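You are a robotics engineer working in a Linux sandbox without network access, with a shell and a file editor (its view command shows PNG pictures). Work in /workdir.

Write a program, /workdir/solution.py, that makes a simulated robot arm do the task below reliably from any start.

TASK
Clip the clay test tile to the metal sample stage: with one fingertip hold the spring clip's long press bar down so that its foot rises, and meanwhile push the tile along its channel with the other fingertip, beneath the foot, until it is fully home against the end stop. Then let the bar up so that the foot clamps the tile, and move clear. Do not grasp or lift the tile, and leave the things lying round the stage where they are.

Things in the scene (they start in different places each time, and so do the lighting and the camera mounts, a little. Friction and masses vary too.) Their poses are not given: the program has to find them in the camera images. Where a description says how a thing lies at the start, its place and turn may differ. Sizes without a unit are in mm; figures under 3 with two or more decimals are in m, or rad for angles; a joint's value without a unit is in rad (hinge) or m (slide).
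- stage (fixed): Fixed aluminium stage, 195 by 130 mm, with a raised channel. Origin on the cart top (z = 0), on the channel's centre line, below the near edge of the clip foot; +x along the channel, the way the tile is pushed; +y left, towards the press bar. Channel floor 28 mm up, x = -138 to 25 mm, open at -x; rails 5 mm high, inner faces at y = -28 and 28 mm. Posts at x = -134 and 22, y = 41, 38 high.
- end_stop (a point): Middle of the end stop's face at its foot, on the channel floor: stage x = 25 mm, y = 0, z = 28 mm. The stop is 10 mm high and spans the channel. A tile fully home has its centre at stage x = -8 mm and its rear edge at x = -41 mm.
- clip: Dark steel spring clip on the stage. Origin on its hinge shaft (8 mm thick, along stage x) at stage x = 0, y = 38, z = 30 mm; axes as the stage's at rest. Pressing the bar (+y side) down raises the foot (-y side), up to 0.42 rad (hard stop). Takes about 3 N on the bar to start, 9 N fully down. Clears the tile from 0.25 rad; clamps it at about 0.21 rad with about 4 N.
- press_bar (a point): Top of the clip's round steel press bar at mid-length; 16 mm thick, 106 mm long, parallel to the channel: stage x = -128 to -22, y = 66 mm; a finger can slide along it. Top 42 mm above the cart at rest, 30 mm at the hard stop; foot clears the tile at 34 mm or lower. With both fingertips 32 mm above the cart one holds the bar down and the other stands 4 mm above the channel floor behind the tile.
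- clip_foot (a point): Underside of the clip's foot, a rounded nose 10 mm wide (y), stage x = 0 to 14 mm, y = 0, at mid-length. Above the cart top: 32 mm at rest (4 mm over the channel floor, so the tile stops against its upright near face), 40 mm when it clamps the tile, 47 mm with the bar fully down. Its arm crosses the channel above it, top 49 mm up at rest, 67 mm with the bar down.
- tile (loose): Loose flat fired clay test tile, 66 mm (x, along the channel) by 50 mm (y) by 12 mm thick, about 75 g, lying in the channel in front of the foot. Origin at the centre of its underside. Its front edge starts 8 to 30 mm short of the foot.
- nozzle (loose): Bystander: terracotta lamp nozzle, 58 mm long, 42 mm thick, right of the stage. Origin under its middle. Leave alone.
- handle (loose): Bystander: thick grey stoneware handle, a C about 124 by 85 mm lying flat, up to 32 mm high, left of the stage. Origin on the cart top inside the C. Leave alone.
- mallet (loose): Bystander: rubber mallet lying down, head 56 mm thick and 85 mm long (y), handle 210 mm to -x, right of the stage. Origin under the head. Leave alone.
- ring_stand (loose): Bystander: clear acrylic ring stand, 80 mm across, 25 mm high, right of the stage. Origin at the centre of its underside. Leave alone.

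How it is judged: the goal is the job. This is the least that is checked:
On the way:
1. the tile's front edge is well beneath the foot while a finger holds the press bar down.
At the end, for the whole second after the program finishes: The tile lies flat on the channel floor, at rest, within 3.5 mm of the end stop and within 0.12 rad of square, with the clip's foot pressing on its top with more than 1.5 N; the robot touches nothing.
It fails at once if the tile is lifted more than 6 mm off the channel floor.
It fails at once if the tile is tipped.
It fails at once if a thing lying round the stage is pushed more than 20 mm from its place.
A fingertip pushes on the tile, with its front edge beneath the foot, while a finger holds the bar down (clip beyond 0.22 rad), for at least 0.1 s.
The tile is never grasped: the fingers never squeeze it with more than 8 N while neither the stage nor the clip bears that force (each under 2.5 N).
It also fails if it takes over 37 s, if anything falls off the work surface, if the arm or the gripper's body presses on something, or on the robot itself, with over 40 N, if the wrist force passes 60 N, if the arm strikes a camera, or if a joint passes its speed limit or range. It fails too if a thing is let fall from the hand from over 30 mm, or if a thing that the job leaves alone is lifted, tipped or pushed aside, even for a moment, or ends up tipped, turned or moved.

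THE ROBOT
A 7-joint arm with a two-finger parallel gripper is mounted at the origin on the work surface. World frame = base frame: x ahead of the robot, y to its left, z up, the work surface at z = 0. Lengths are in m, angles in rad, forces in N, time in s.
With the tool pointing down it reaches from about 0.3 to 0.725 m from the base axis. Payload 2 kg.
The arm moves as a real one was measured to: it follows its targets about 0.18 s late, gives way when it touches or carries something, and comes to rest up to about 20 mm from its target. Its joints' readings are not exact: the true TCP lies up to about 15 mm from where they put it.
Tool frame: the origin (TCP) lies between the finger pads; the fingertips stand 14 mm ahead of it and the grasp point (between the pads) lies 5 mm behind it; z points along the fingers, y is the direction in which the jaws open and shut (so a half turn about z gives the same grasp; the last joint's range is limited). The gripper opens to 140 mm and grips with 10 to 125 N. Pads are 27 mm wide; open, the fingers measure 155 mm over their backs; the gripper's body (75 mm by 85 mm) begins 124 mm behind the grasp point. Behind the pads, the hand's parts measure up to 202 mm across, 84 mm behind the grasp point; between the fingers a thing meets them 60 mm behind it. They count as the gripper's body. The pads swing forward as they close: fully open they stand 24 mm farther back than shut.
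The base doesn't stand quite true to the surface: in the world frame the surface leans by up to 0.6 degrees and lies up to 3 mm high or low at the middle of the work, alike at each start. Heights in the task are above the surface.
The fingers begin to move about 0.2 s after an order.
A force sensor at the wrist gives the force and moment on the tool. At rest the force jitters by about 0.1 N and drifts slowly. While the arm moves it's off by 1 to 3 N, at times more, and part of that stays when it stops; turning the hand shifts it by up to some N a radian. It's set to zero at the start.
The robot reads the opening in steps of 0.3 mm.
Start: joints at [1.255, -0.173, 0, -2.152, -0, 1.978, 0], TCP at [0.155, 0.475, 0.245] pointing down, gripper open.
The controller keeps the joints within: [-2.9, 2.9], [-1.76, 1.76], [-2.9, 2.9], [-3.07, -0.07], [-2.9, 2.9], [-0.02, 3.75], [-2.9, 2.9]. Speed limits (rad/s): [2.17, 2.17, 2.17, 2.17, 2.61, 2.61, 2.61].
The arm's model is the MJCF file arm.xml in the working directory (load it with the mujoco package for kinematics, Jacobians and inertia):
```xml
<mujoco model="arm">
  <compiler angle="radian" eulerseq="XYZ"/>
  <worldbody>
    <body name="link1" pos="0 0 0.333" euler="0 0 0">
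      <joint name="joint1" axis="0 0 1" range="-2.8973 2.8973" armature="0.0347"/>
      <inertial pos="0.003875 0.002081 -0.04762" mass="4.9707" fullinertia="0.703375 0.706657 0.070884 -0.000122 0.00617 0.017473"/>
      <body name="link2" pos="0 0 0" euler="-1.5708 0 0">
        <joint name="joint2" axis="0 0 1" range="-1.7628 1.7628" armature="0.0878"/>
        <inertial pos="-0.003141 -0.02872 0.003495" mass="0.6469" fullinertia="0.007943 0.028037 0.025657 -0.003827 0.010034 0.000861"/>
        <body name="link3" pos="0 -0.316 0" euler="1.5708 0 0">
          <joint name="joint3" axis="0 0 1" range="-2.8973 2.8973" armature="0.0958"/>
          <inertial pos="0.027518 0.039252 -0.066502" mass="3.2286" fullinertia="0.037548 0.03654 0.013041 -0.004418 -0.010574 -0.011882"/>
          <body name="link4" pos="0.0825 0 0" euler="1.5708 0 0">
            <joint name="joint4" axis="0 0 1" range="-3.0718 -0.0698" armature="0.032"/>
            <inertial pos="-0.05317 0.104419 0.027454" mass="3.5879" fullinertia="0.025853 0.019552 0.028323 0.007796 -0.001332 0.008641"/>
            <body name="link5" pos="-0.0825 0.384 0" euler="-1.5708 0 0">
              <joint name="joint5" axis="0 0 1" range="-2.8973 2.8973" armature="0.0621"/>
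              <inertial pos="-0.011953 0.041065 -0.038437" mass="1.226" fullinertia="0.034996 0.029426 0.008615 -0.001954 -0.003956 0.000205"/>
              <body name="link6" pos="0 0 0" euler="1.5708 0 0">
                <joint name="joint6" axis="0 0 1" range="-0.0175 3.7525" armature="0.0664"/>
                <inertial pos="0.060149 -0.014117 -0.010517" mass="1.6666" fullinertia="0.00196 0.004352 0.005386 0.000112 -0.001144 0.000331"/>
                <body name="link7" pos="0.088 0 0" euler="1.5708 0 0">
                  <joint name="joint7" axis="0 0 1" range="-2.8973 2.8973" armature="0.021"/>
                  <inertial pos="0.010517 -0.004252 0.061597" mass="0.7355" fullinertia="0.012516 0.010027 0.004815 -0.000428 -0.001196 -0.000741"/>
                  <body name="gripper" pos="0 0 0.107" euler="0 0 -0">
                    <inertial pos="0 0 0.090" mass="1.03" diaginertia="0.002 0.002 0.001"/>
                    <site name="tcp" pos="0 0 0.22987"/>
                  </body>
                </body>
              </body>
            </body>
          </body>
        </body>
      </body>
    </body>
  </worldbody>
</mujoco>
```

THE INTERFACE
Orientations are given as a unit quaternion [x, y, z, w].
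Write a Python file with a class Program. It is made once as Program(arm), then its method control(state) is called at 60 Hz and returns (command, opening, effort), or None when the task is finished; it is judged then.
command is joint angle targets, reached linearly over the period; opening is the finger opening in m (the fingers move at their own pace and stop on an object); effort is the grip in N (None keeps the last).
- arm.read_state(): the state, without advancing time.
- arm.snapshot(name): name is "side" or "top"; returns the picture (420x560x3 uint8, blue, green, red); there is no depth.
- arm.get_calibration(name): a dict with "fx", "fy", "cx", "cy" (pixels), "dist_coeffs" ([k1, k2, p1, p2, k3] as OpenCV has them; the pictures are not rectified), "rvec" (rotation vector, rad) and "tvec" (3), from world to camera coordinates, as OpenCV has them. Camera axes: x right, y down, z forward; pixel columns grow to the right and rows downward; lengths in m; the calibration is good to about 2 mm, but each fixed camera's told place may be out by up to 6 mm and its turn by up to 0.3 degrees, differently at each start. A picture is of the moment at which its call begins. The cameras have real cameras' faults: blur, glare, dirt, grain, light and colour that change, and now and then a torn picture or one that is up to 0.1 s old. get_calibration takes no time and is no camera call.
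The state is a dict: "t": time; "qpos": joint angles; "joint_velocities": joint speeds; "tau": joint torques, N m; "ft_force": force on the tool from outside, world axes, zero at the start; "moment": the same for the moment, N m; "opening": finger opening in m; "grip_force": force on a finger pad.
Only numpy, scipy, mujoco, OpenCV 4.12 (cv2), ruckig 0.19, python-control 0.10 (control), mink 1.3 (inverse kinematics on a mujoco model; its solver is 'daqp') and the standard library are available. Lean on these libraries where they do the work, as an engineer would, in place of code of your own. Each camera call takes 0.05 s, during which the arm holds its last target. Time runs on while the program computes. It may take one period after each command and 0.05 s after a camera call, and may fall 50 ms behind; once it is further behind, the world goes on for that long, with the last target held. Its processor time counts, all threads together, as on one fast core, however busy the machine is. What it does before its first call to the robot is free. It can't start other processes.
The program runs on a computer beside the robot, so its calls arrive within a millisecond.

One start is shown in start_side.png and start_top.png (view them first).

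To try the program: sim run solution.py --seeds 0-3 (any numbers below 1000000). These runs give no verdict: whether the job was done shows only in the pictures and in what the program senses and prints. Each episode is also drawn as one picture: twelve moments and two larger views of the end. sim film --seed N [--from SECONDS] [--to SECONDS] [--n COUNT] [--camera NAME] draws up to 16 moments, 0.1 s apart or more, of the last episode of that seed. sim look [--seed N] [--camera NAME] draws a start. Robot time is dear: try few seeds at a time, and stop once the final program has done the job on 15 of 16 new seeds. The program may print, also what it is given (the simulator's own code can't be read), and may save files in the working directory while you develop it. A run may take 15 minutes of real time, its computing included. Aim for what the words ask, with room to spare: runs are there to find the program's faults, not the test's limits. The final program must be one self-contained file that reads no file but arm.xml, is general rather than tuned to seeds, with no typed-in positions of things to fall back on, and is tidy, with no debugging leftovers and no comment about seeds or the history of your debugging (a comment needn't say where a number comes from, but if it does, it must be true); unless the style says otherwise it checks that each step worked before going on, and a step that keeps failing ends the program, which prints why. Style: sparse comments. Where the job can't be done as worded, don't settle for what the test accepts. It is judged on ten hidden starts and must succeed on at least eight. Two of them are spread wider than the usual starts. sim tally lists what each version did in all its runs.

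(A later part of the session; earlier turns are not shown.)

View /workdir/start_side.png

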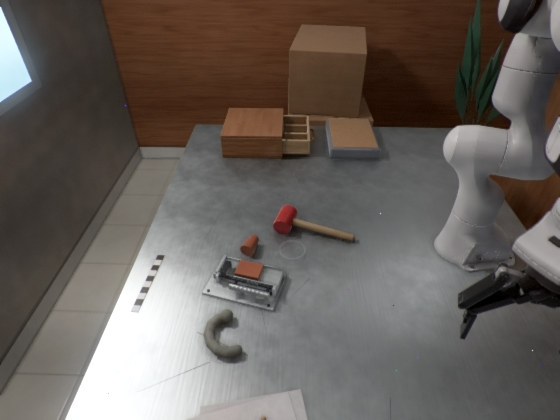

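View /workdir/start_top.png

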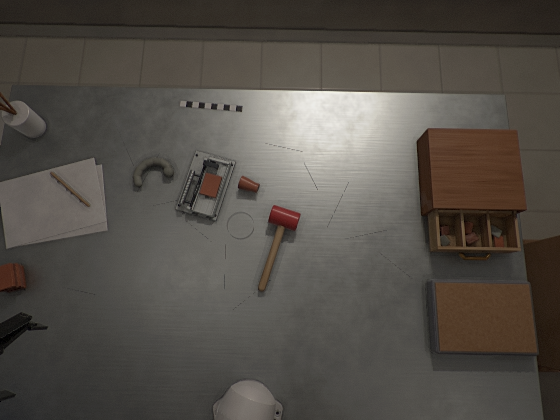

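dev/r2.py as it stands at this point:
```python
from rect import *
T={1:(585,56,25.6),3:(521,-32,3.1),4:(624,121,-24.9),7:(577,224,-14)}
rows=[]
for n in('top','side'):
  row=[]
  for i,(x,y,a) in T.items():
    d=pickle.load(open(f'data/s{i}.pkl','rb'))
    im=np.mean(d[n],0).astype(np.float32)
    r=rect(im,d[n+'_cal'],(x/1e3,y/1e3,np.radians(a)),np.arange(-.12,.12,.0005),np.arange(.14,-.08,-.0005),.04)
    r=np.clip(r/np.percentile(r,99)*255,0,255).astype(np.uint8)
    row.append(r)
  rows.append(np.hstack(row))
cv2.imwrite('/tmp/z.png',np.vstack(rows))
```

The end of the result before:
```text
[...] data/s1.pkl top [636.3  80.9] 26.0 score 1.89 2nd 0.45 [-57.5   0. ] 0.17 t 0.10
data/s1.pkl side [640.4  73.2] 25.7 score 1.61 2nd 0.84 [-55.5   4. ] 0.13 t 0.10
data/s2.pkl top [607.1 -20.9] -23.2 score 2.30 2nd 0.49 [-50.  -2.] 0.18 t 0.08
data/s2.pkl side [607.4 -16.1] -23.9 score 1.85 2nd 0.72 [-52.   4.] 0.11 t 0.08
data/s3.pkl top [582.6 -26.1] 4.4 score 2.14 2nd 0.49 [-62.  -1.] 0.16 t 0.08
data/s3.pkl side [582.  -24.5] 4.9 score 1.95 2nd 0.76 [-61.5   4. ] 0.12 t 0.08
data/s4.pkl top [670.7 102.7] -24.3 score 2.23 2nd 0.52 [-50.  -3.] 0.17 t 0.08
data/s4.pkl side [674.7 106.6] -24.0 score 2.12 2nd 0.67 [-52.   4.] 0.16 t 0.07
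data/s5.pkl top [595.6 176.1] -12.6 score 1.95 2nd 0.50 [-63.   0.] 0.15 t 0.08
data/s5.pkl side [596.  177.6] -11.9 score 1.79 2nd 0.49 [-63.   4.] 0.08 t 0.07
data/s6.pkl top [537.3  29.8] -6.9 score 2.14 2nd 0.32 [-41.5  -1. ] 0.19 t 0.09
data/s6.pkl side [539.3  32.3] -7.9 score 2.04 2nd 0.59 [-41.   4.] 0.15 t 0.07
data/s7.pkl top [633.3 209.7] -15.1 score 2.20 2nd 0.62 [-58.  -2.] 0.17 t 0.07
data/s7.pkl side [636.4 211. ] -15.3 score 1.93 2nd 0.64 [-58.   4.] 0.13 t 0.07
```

```bash
cd /workdir; (cat dev/vision.py; cat <<'E'

import mujoco, pickle, time
from scipy.spatial.transform import Rotation as Rot
DT=1/60
class Kin:
    def __init__(s):
        s.m=mujoco.MjModel.from_xml_path('arm.xml');s.d=mujoco.MjData(s.m)
    def fk(s,q):
        s.d.qpos[:]=q;mujoco.mj_kinematics(s.m,s.d);mujoco.mj_comPos(s.m,s.d)
        J=np.zeros((6,7));mujoco.mj_jacSite(s.m,s.d,J[:3],J[3:],0)
        return s.d.site_xpos[0].copy(),s.d.site_xmat[0].reshape(3,3).copy(),J
    def ik(s,p,R,q,n=3):
        q=q.copy()
        for _ in range(n):
            p0,R0,J=s.fk(q);e=np.r_[p-p0,Rot.from_matrix(R@R0.T).as_rotvec()]
            Jp=J.T@np.linalg.inv(J@J.T+1e-5*np.eye(6));z=np.zeros(7);z[2]=-.3*q[2]
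            dq=Jp@e+(z-Jp@J@z);q+=dq*min(1,.3/max(abs(dq).max(),1e-9))
        return q
def down(yaw): return (Rot.from_euler('z',yaw)*Rot.from_euler('x',np.pi)).as_matrix()
def mj(u): return u**3*(10-15*u+6*u*u)
E
) > dev/base.py
(cat dev/base.py; cat <<'E'
class Program:
    def __init__(s,arm):
        s.arm=arm;s.k=Kin();s.log=[];s.pics=[];s.g=s.run();s.op=.14
    def control(s,st):
        s.st=st
        try: q=next(s.g)
        except StopIteration:
            pickle.dump(dict(log=s.log,pics=s.pics,cal=s.cal,stage=s.stage),open('data/e1_%d.pkl'%round(s.stage[0]*1e3),'wb'));return None
        s.log.append((st,q.copy()));return q,s.op,40
    def snap(s): s.pics.append((s.arm.read_state(),{n:s.arm.snapshot(n) for n in('top','side')}))
    def hold(s,T):
        for _ in range(int(T/DT)): yield s.q
    def line(s,p,T,smooth=True):
        p0=s.p;n=int(T/DT)
        for i in range(n):
            u=(i+1)/n;s.p=p0+(p-p0)*(mj(u) if smooth else u);s.q=s.k.ik(s.p,s.R,s.q,2);yield s.q
    def run(s):
        s.cal={n:s.arm.get_calibration(n) for n in('top','side')};s.snap()
        s.stage,_=View([s.pics[0][1]['top']],s.cal['top']).find_stage(SCREWS)
        q0=s.st['qpos'].copy();print(Rot.from_matrix(s.k.fk(q0)[1]).as_euler('xyz'))
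        W=lambda *p:place(s.stage,np.array([p])*MM)[0,0]
        s.R=down(s.stage[2]);s.p=W(-80,20,130);q1=s.k.ik(s.p,s.R,q0,40);print(q1)
        s.op=.058
        for i in range(150):
            s.q=q0+(q1-q0)*mj((i+1)/150);yield s.q
        yield from s.hold(1);s.snap()
        for d in [(-40,20,130),(-40,60,130),(-40,60,95),(-80,60,95),(-80,20,95)]:
            yield from s.line(W(*d),1.3,False);yield from s.hold(.5)
        s.snap();s.op=0;yield from s.hold(1.2);s.snap()
        for d in [(-80,20,130),(-80,20,100),(-110,20,100),(-80,20,100),(-80,50,100),(-80,20,100)]:
            yield from s.line(W(*d),.15,False);yield from s.hold(.7)
        s.snap()
E
) > dev/e1.py; sim run dev/e1.py --seeds 3-4; ls data pics/*
```

```text
seed 3: ran (20.6 s)
  peaks (forces smoothed over 0.04 s; joint_speed as a share of its limit): {'wrist_N': 1.6, 'joint_speed': 0.44}
  printed:
    [-3.14154821  0.00427211  1.25498092]
    [-2.34943927e-02 -4.77174261e-02 -1.93428559e-03 -2.32262772e+00
     -1.30682593e-04  2.27491038e+00 -1.03007990e-01]
seed 4: ran (20.6 s)
  peaks (forces smoothed over 0.04 s; joint_speed as a share of its limit): {'wrist_N': 1.6, 'joint_speed': 0.35}
  printed:
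    [-3.14157655  0.0042587   1.25505916]
    [ 2.49730775e-01  2.98492375e-01 -1.16750686e-03 -1.85903269e+00
      4.03862236e-04  2.15752484e+00  6.72721452e-01]
seed 3 drawn, picture: /workdir/pics/film_10_3.png
seed 4 drawn, picture: /workdir/pics/film_10_4.png
2 run
pics/film_10_3.png
pics/film_10_4.png

data:
e1_583.pkl
e1_671.pkl
s0.pkl
s1.pkl
s2.pkl
s3.pkl
s4.pkl
s5.pkl
s6.pkl
s7.pkl
```

```bash
cd /workdir; cat > dev/p1.py <<'E'
from base import *
import matplotlib;matplotlib.use('Agg');import matplotlib.pyplot as P
k=Kin();f,ax=P.subplots(7,2,figsize=(20,16));ims=[]
for c,fn in enumerate(['data/e1_583.pkl','data/e1_671.pkl']):
    d=pickle.load(open(fn,'rb'));L=d['log'];t=np.array([s['t'] for s,_ in L]);q=np.array([s['qpos'] for s,_ in L]);u=np.array([x for _,x in L])
    p=np.array([k.fk(x)[0] for x in q]);pu=np.array([k.fk(x)[0] for x in u]);m=t>2.5
    for i in range(3): ax[i,c].plot(t[m],p[m,i]*1e3,t[m],pu[m,i]*1e3);ax[i,c].grid()
    ax[3,c].plot(t[m],(u-q)[m]);ax[3,c].legend(range(1,8));ax[3,c].grid()
    ax[4,c].plot(t,[s['ft_force'] for s,_ in L]);ax[4,c].grid()
    ax[5,c].plot(t,[s['moment'] for s,_ in L]);ax[6,c].plot(t,[s['opening'] for s,_ in L])
    row=[]
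    for n in('top','side'):
      row=[]
      for st,pi in d['pics'][1:]:
        v=View([pi[n]],d['cal'][n]);pp,R,_=k.fk(st['qpos']);uu,vv=v.project(pp[None]);x,y=int(uu[0]),int(vv[0])
        im=cv2.resize(pi[n][y-60:y+60,x-60:x+60],None,fx=4,fy=4,interpolation=cv2.INTER_CUBIC)
        o=st['opening']/2+.00375
        a,b=v.project(np.array([pp+R@[sx*.0135,sy*o,.012] for sx in(-1,1) for sy in(-1,1)]))
        for A,B in zip(a,b): cv2.circle(im,(int((A-x+60.5)*4),int((B-y+60.5)*4)),2,(0,255,0),-1)
        row.append(im)
      ims.append(np.hstack(row))
P.tight_layout();P.savefig('/tmp/p.png',dpi=90);cv2.imwrite('/tmp/z.png',np.vstack(ims))
E
python dev/p1.py
```

View /tmp/p.png

View /tmp/z.png

View /workdir/pics/film_10_3.png

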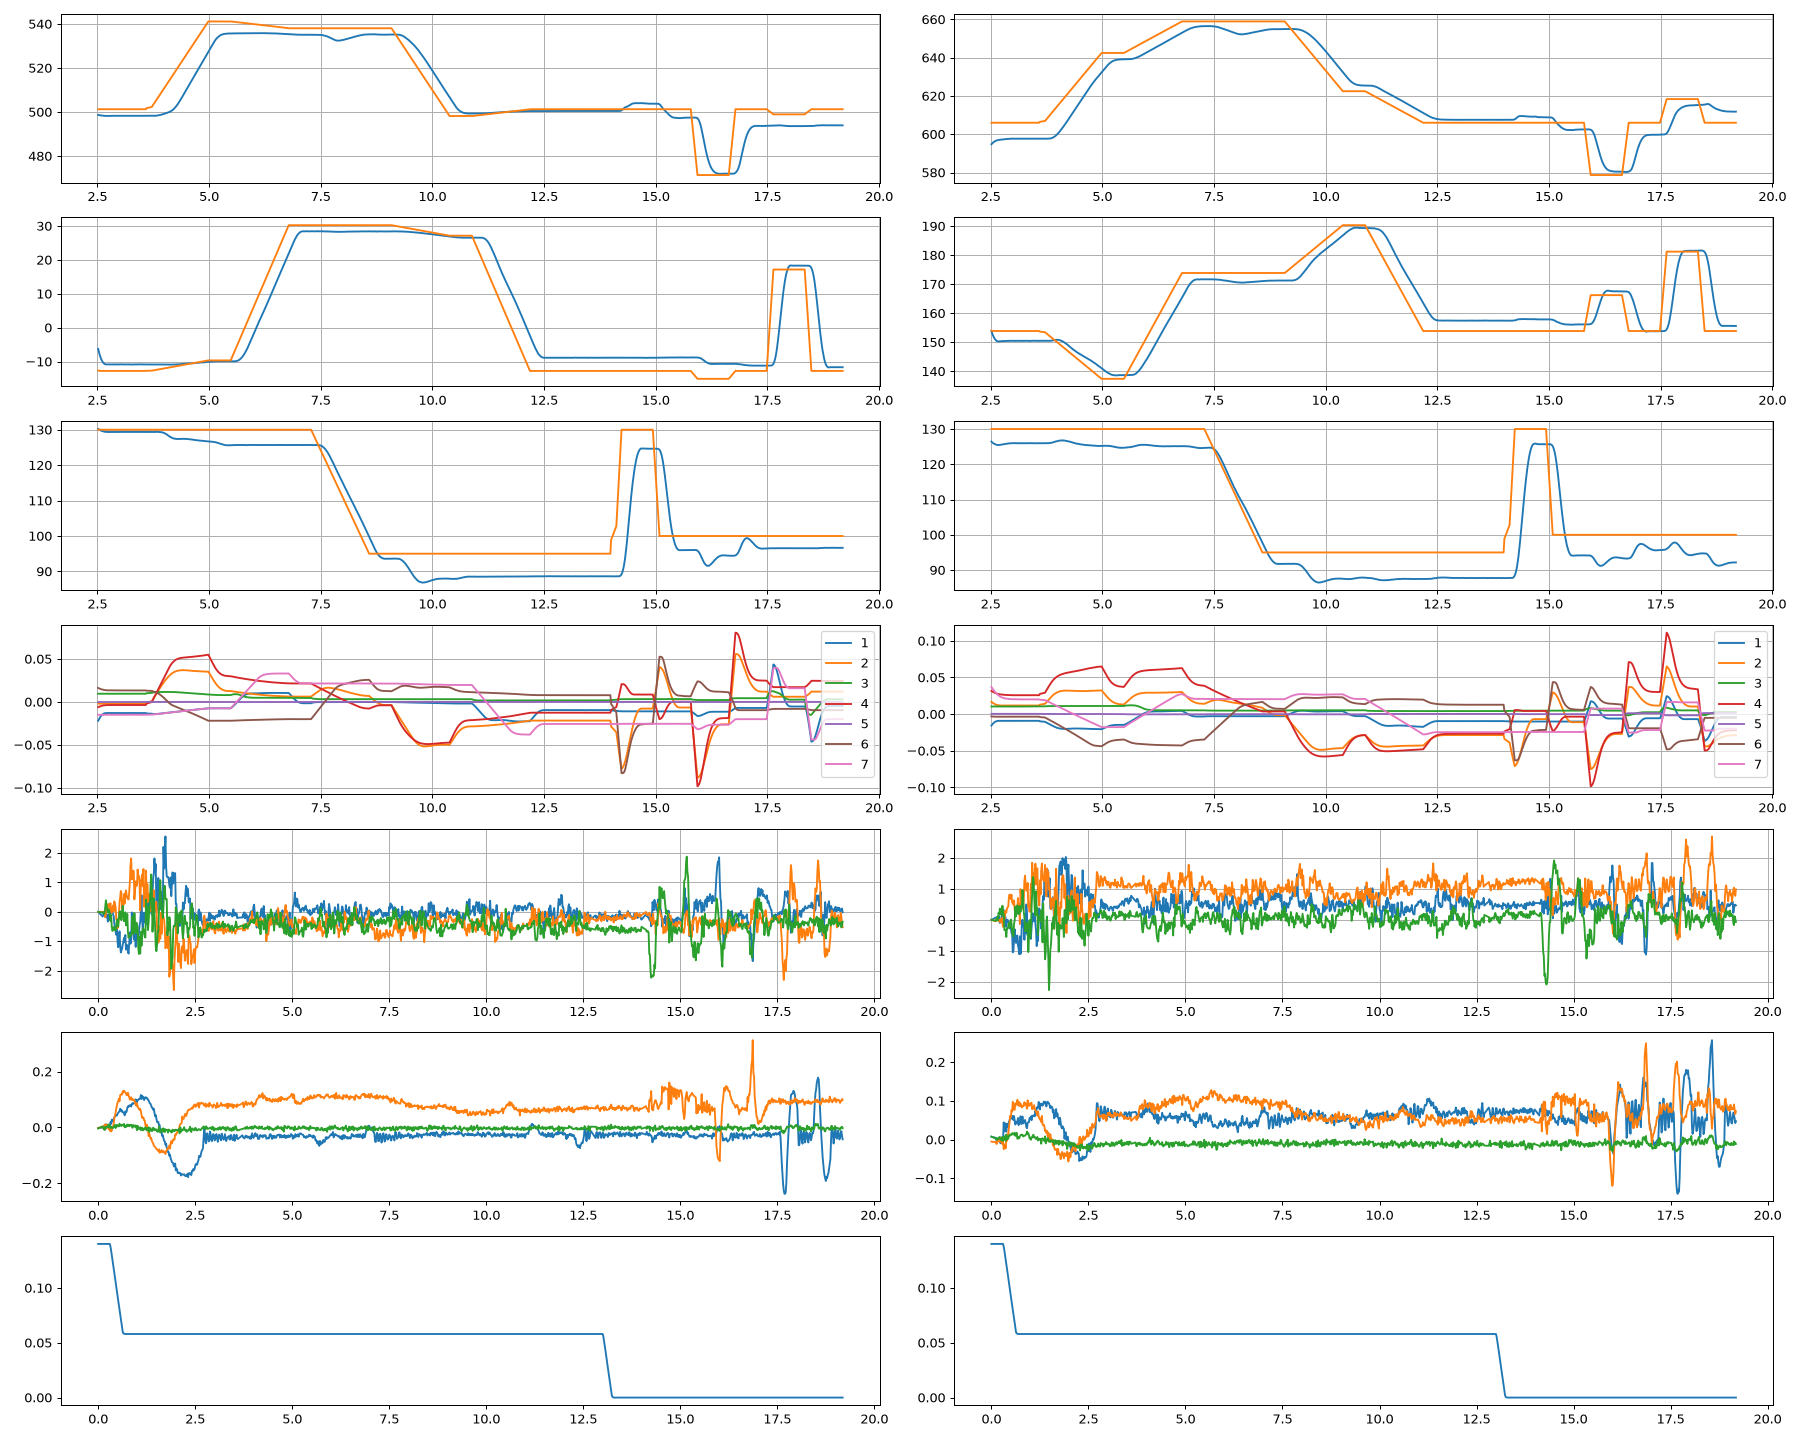

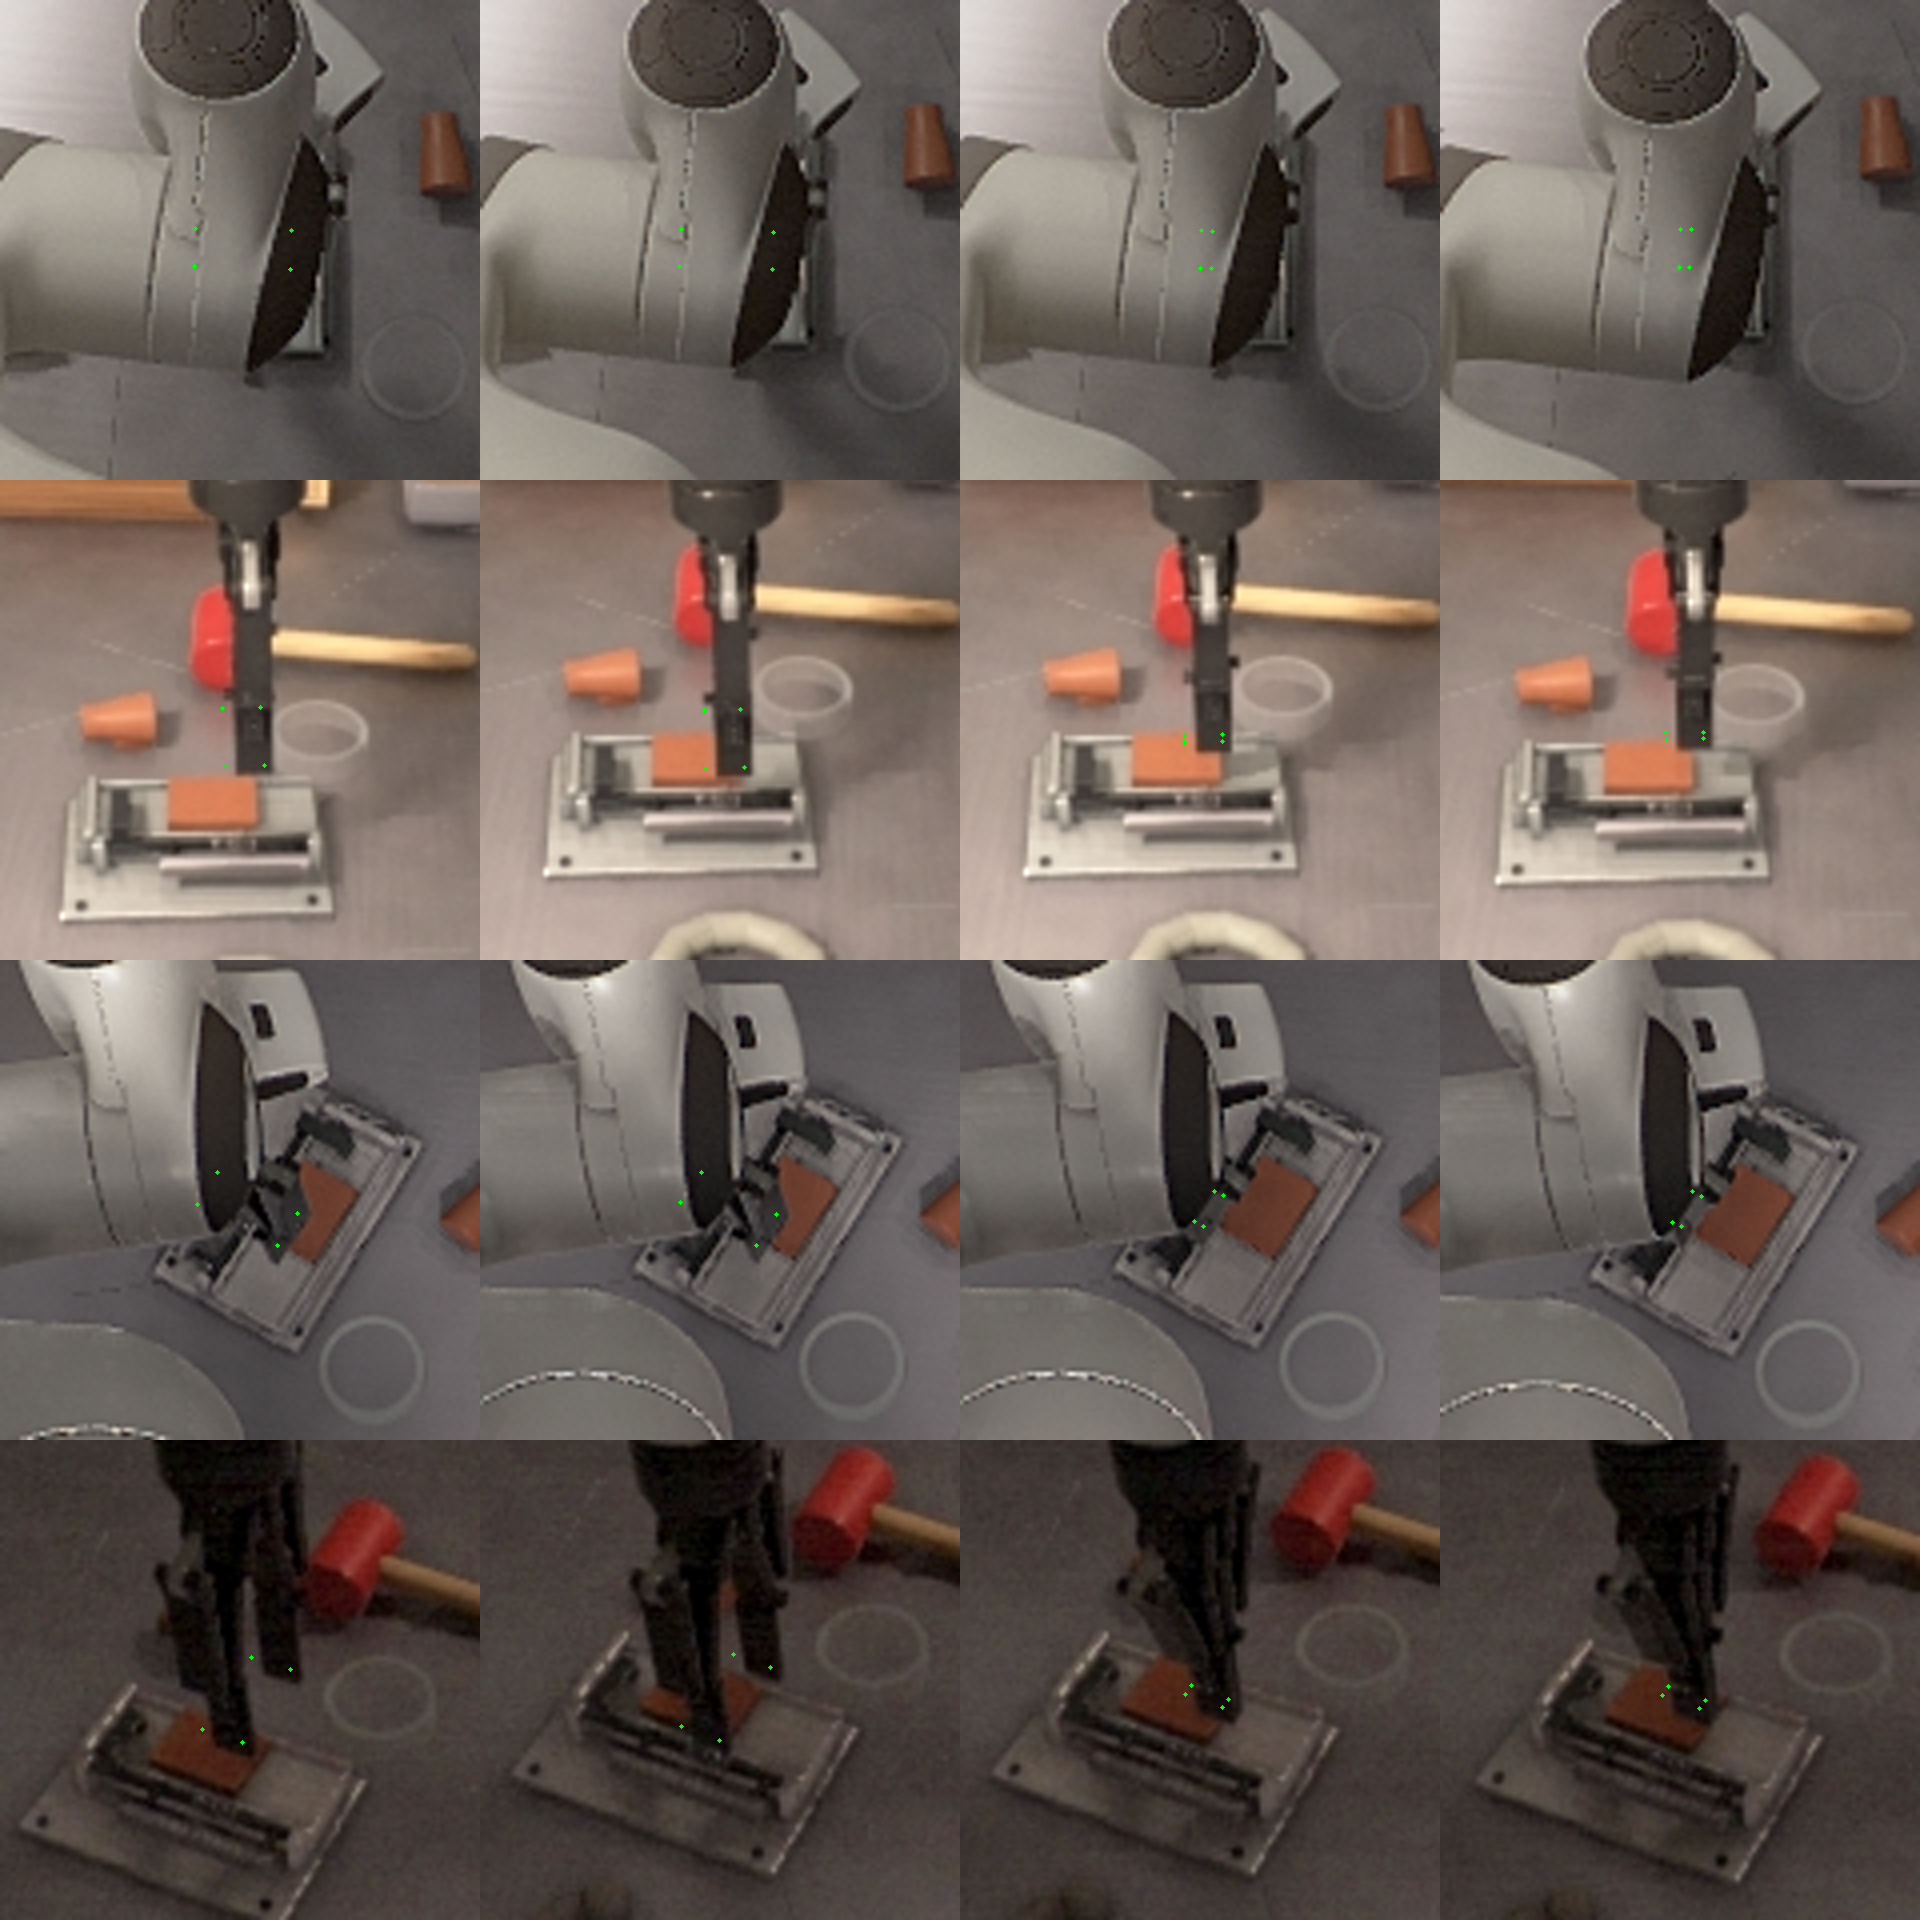

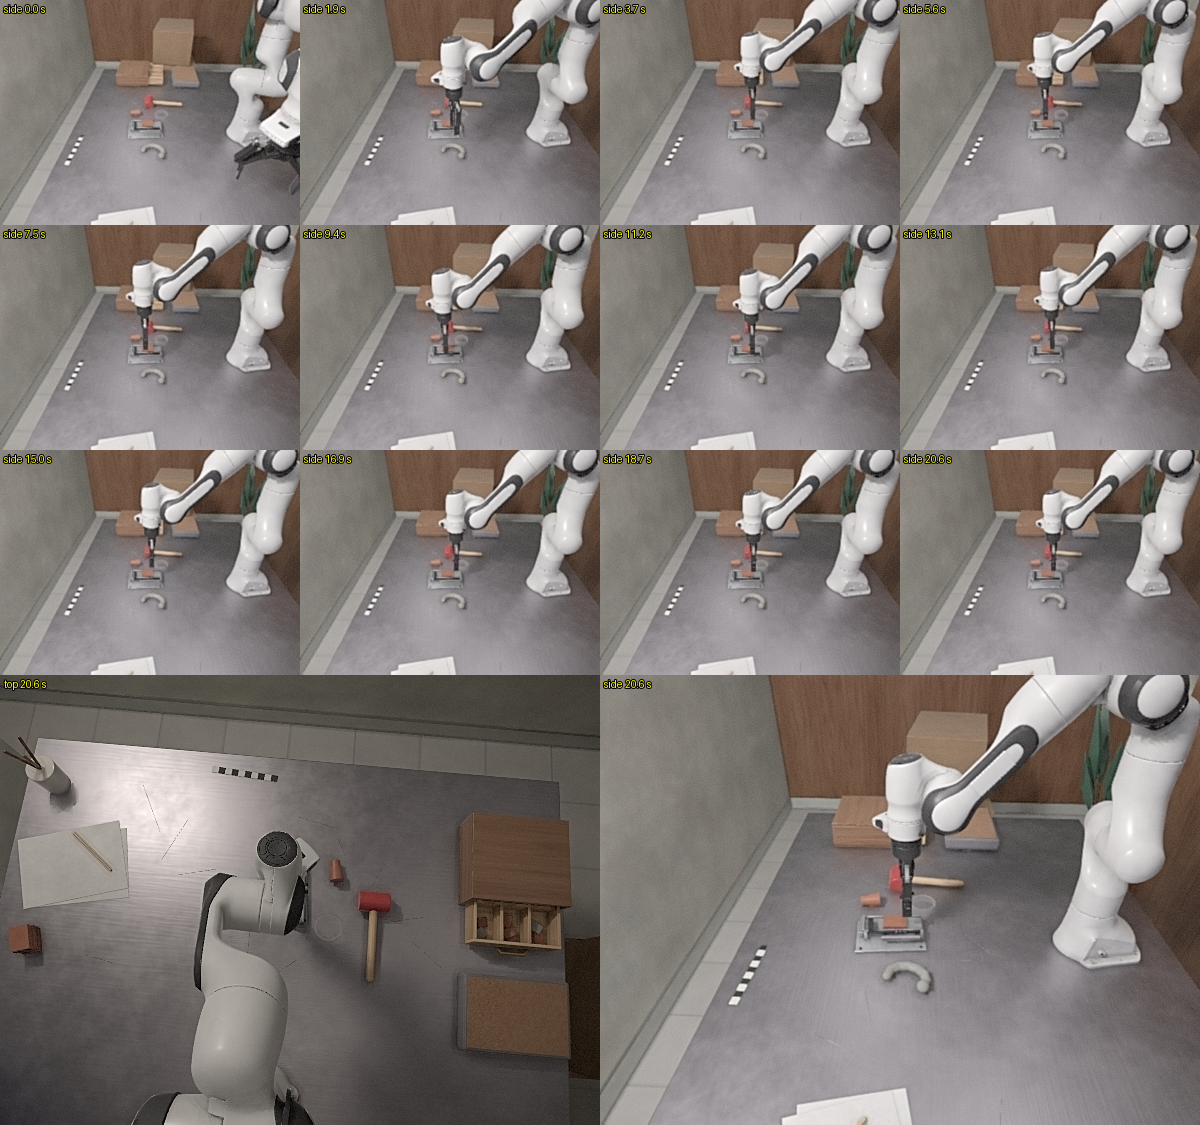

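```bash
cd /workdir; cat > dev/id.py <<'E'
from base import *
from scipy.signal import savgol_filter as sg
from scipy.optimize import least_squares
import matplotlib;matplotlib.use('Agg');import matplotlib.pyplot as P
np.set_printoptions(precision=3,suppress=True,linewidth=150)
k=Kin();f,ax=P.subplots(7,2,figsize=(20,16))
for c,fn in enumerate(['data/e1_583.pkl','data/e1_671.pkl']):
    d=pickle.load(open(fn,'rb'));L=d['log'];t=np.array([s['t'] for s,_ in L]);q=np.array([s['qpos'] for s,_ in L]);u=np.array([x for _,x in L]);tau=np.array([s['tau'] for s,_ in L]);v=np.array([s['joint_velocities'] for s,_ in L])
    a=sg(v,5,2,deriv=1,delta=DT,axis=0);dyn=[];G=[];Js=[]
    for i in range(len(t)):
        Js.append(k.fk(q[i])[2]);k.d.qvel[:]=v[i];k.d.qacc[:]=a[i];mujoco.mj_inverse(k.m,k.d);x=k.d.qfrc_inverse.copy();k.d.qvel[:]=0;k.d.qacc[:]=0;mujoco.mj_inverse(k.m,k.d);G.append(k.d.qfrc_inverse.copy());dyn.append(x-G[-1])
    dyn=np.array(dyn);G=np.array(G);Js=np.array(Js)
    ok=np.ones(len(t),bool)
    for i in np.where(np.diff(t)>.02)[0]: ok[max(0,i-3):i+8]=False
    ok[:8]=False
    for lag in (1,2,3,4):
        e=np.roll(u,lag,0)-q
        def model(x):
            Kx=np.r_[[x[0]]*3,[x[1]]*3];Dx=np.r_[[x[2]]*3,[x[3]]*3]
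            w=Kx*np.einsum('nij,nj->ni',Js,e)-Dx*np.einsum('nij,nj->ni',Js,v)
            return np.einsum('nij,ni->nj',Js,w)+np.array([40,30,50,25,35,25,10])*x[4]*e-x[5:12]*v
        mv=(abs(v)>.015)&ok[:,None]
        res=lambda x:((model(x)-x[12:19]*np.sign(v)-x[19:26]-dyn))[mv]
        r=least_squares(res,np.r_[500,15,37,2,1,4,6,5,5,3,2,1,np.ones(7)*.5,np.zeros(7)],loss='soft_l1',f_scale=.1)
        print(lag,r.cost,r.x[:5],r.x[5:12],r.x[12:19],r.x[19:])
        if lag==2: mm=model(r.x)
    for j in range(7): ax[j,c].plot(t,(tau-G)[:,j],t,mm[:,j],t,dyn[:,j],t,mm[:,j]-dyn[:,j]);ax[j,c].grid();ax[j,c].set_ylim(-3,3)
P.tight_layout();P.savefig('/tmp/p.png',dpi=90)
E
python dev/id.py
```

View /tmp/p.png

```text
1 20.145643373348435 [148.052  13.094  19.454   2.539   0.795] [  6.137   3.73  -13.547   4.184  70.468   2.989   0.991] [ 0.265  0.708  0.927  0.638 14.237  0.578  0.454] [-0.282 -0.804 -0.254  0.806 -5.276 -0.044 -0.013]
2 18.226003044800695 [171.449  16.039  19.987   2.847   0.909] [  6.392   4.281 -10.33    4.952 220.779   2.958   1.115] [   0.295    0.785    0.891    0.697 -101.829    0.693    0.531] [-0.32  -0.938 -0.209  0.926 18.962 -0.064 -0.015]
3 16.153310966928565 [202.851  18.847  20.808   3.04    1.046] [  6.61    4.877  -6.032   5.991 417.458   2.892   1.21 ] [  0.345   0.873   0.834   0.768 116.772   0.823   0.61 ] [ -0.366  -1.095  -0.15    1.078 -93.357  -0.087  -0.017]
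4 14.17086677869728 [243.224  21.498  21.53    3.125   1.218] [   6.831    5.613   -0.02     7.547 1914.415    2.787    1.313] [    0.42      0.97      0.741     0.842 -2534.657     0.974     0.692] [  -0.42    -1.279   -0.072    1.265 -274.481   -0.117   -0.02 ]
1 27.160827888409187 [163.2     3.505  20.594   2.017   0.984] [    5.397     6.801    29.476     7.127 -1178.554     7.078    -1.661] [   0.509    0.628   -0.563    0.914 -929.582    0.356    0.39 ] [ -0.31   -0.899   0.376   0.635 176.551  -0.11   -0.039]
2 24.96359661109465 [187.199   4.157  21.716   1.817   1.15 ] [  6.113   7.216  26.942   7.821 979.021   7.261  -0.804] [   0.564    0.748   -0.341    1.063 -507.962    0.442    0.413] [  -0.359   -1.041    0.321    0.727 1142.511   -0.134   -0.035]
3 22.608360710997783 [216.583   4.06   23.461   1.246   1.339] [  6.879   7.522  20.812   8.52  729.173   7.37    0.677] [   0.631    0.882   -0.02     1.239 1928.       0.53     0.405] [  -0.412   -1.209    0.266    0.835 -144.733   -0.163   -0.024]
4 20.365965266006913 [252.867   3.304  25.394   0.43    1.56 ] [   7.675    7.776   13.453    9.219 -302.343    7.493    2.577] [   0.716    1.034    0.344    1.458 -184.745    0.623    0.376] [  -0.476   -1.409    0.214    0.964 -844.437   -0.198   -0.009]
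```

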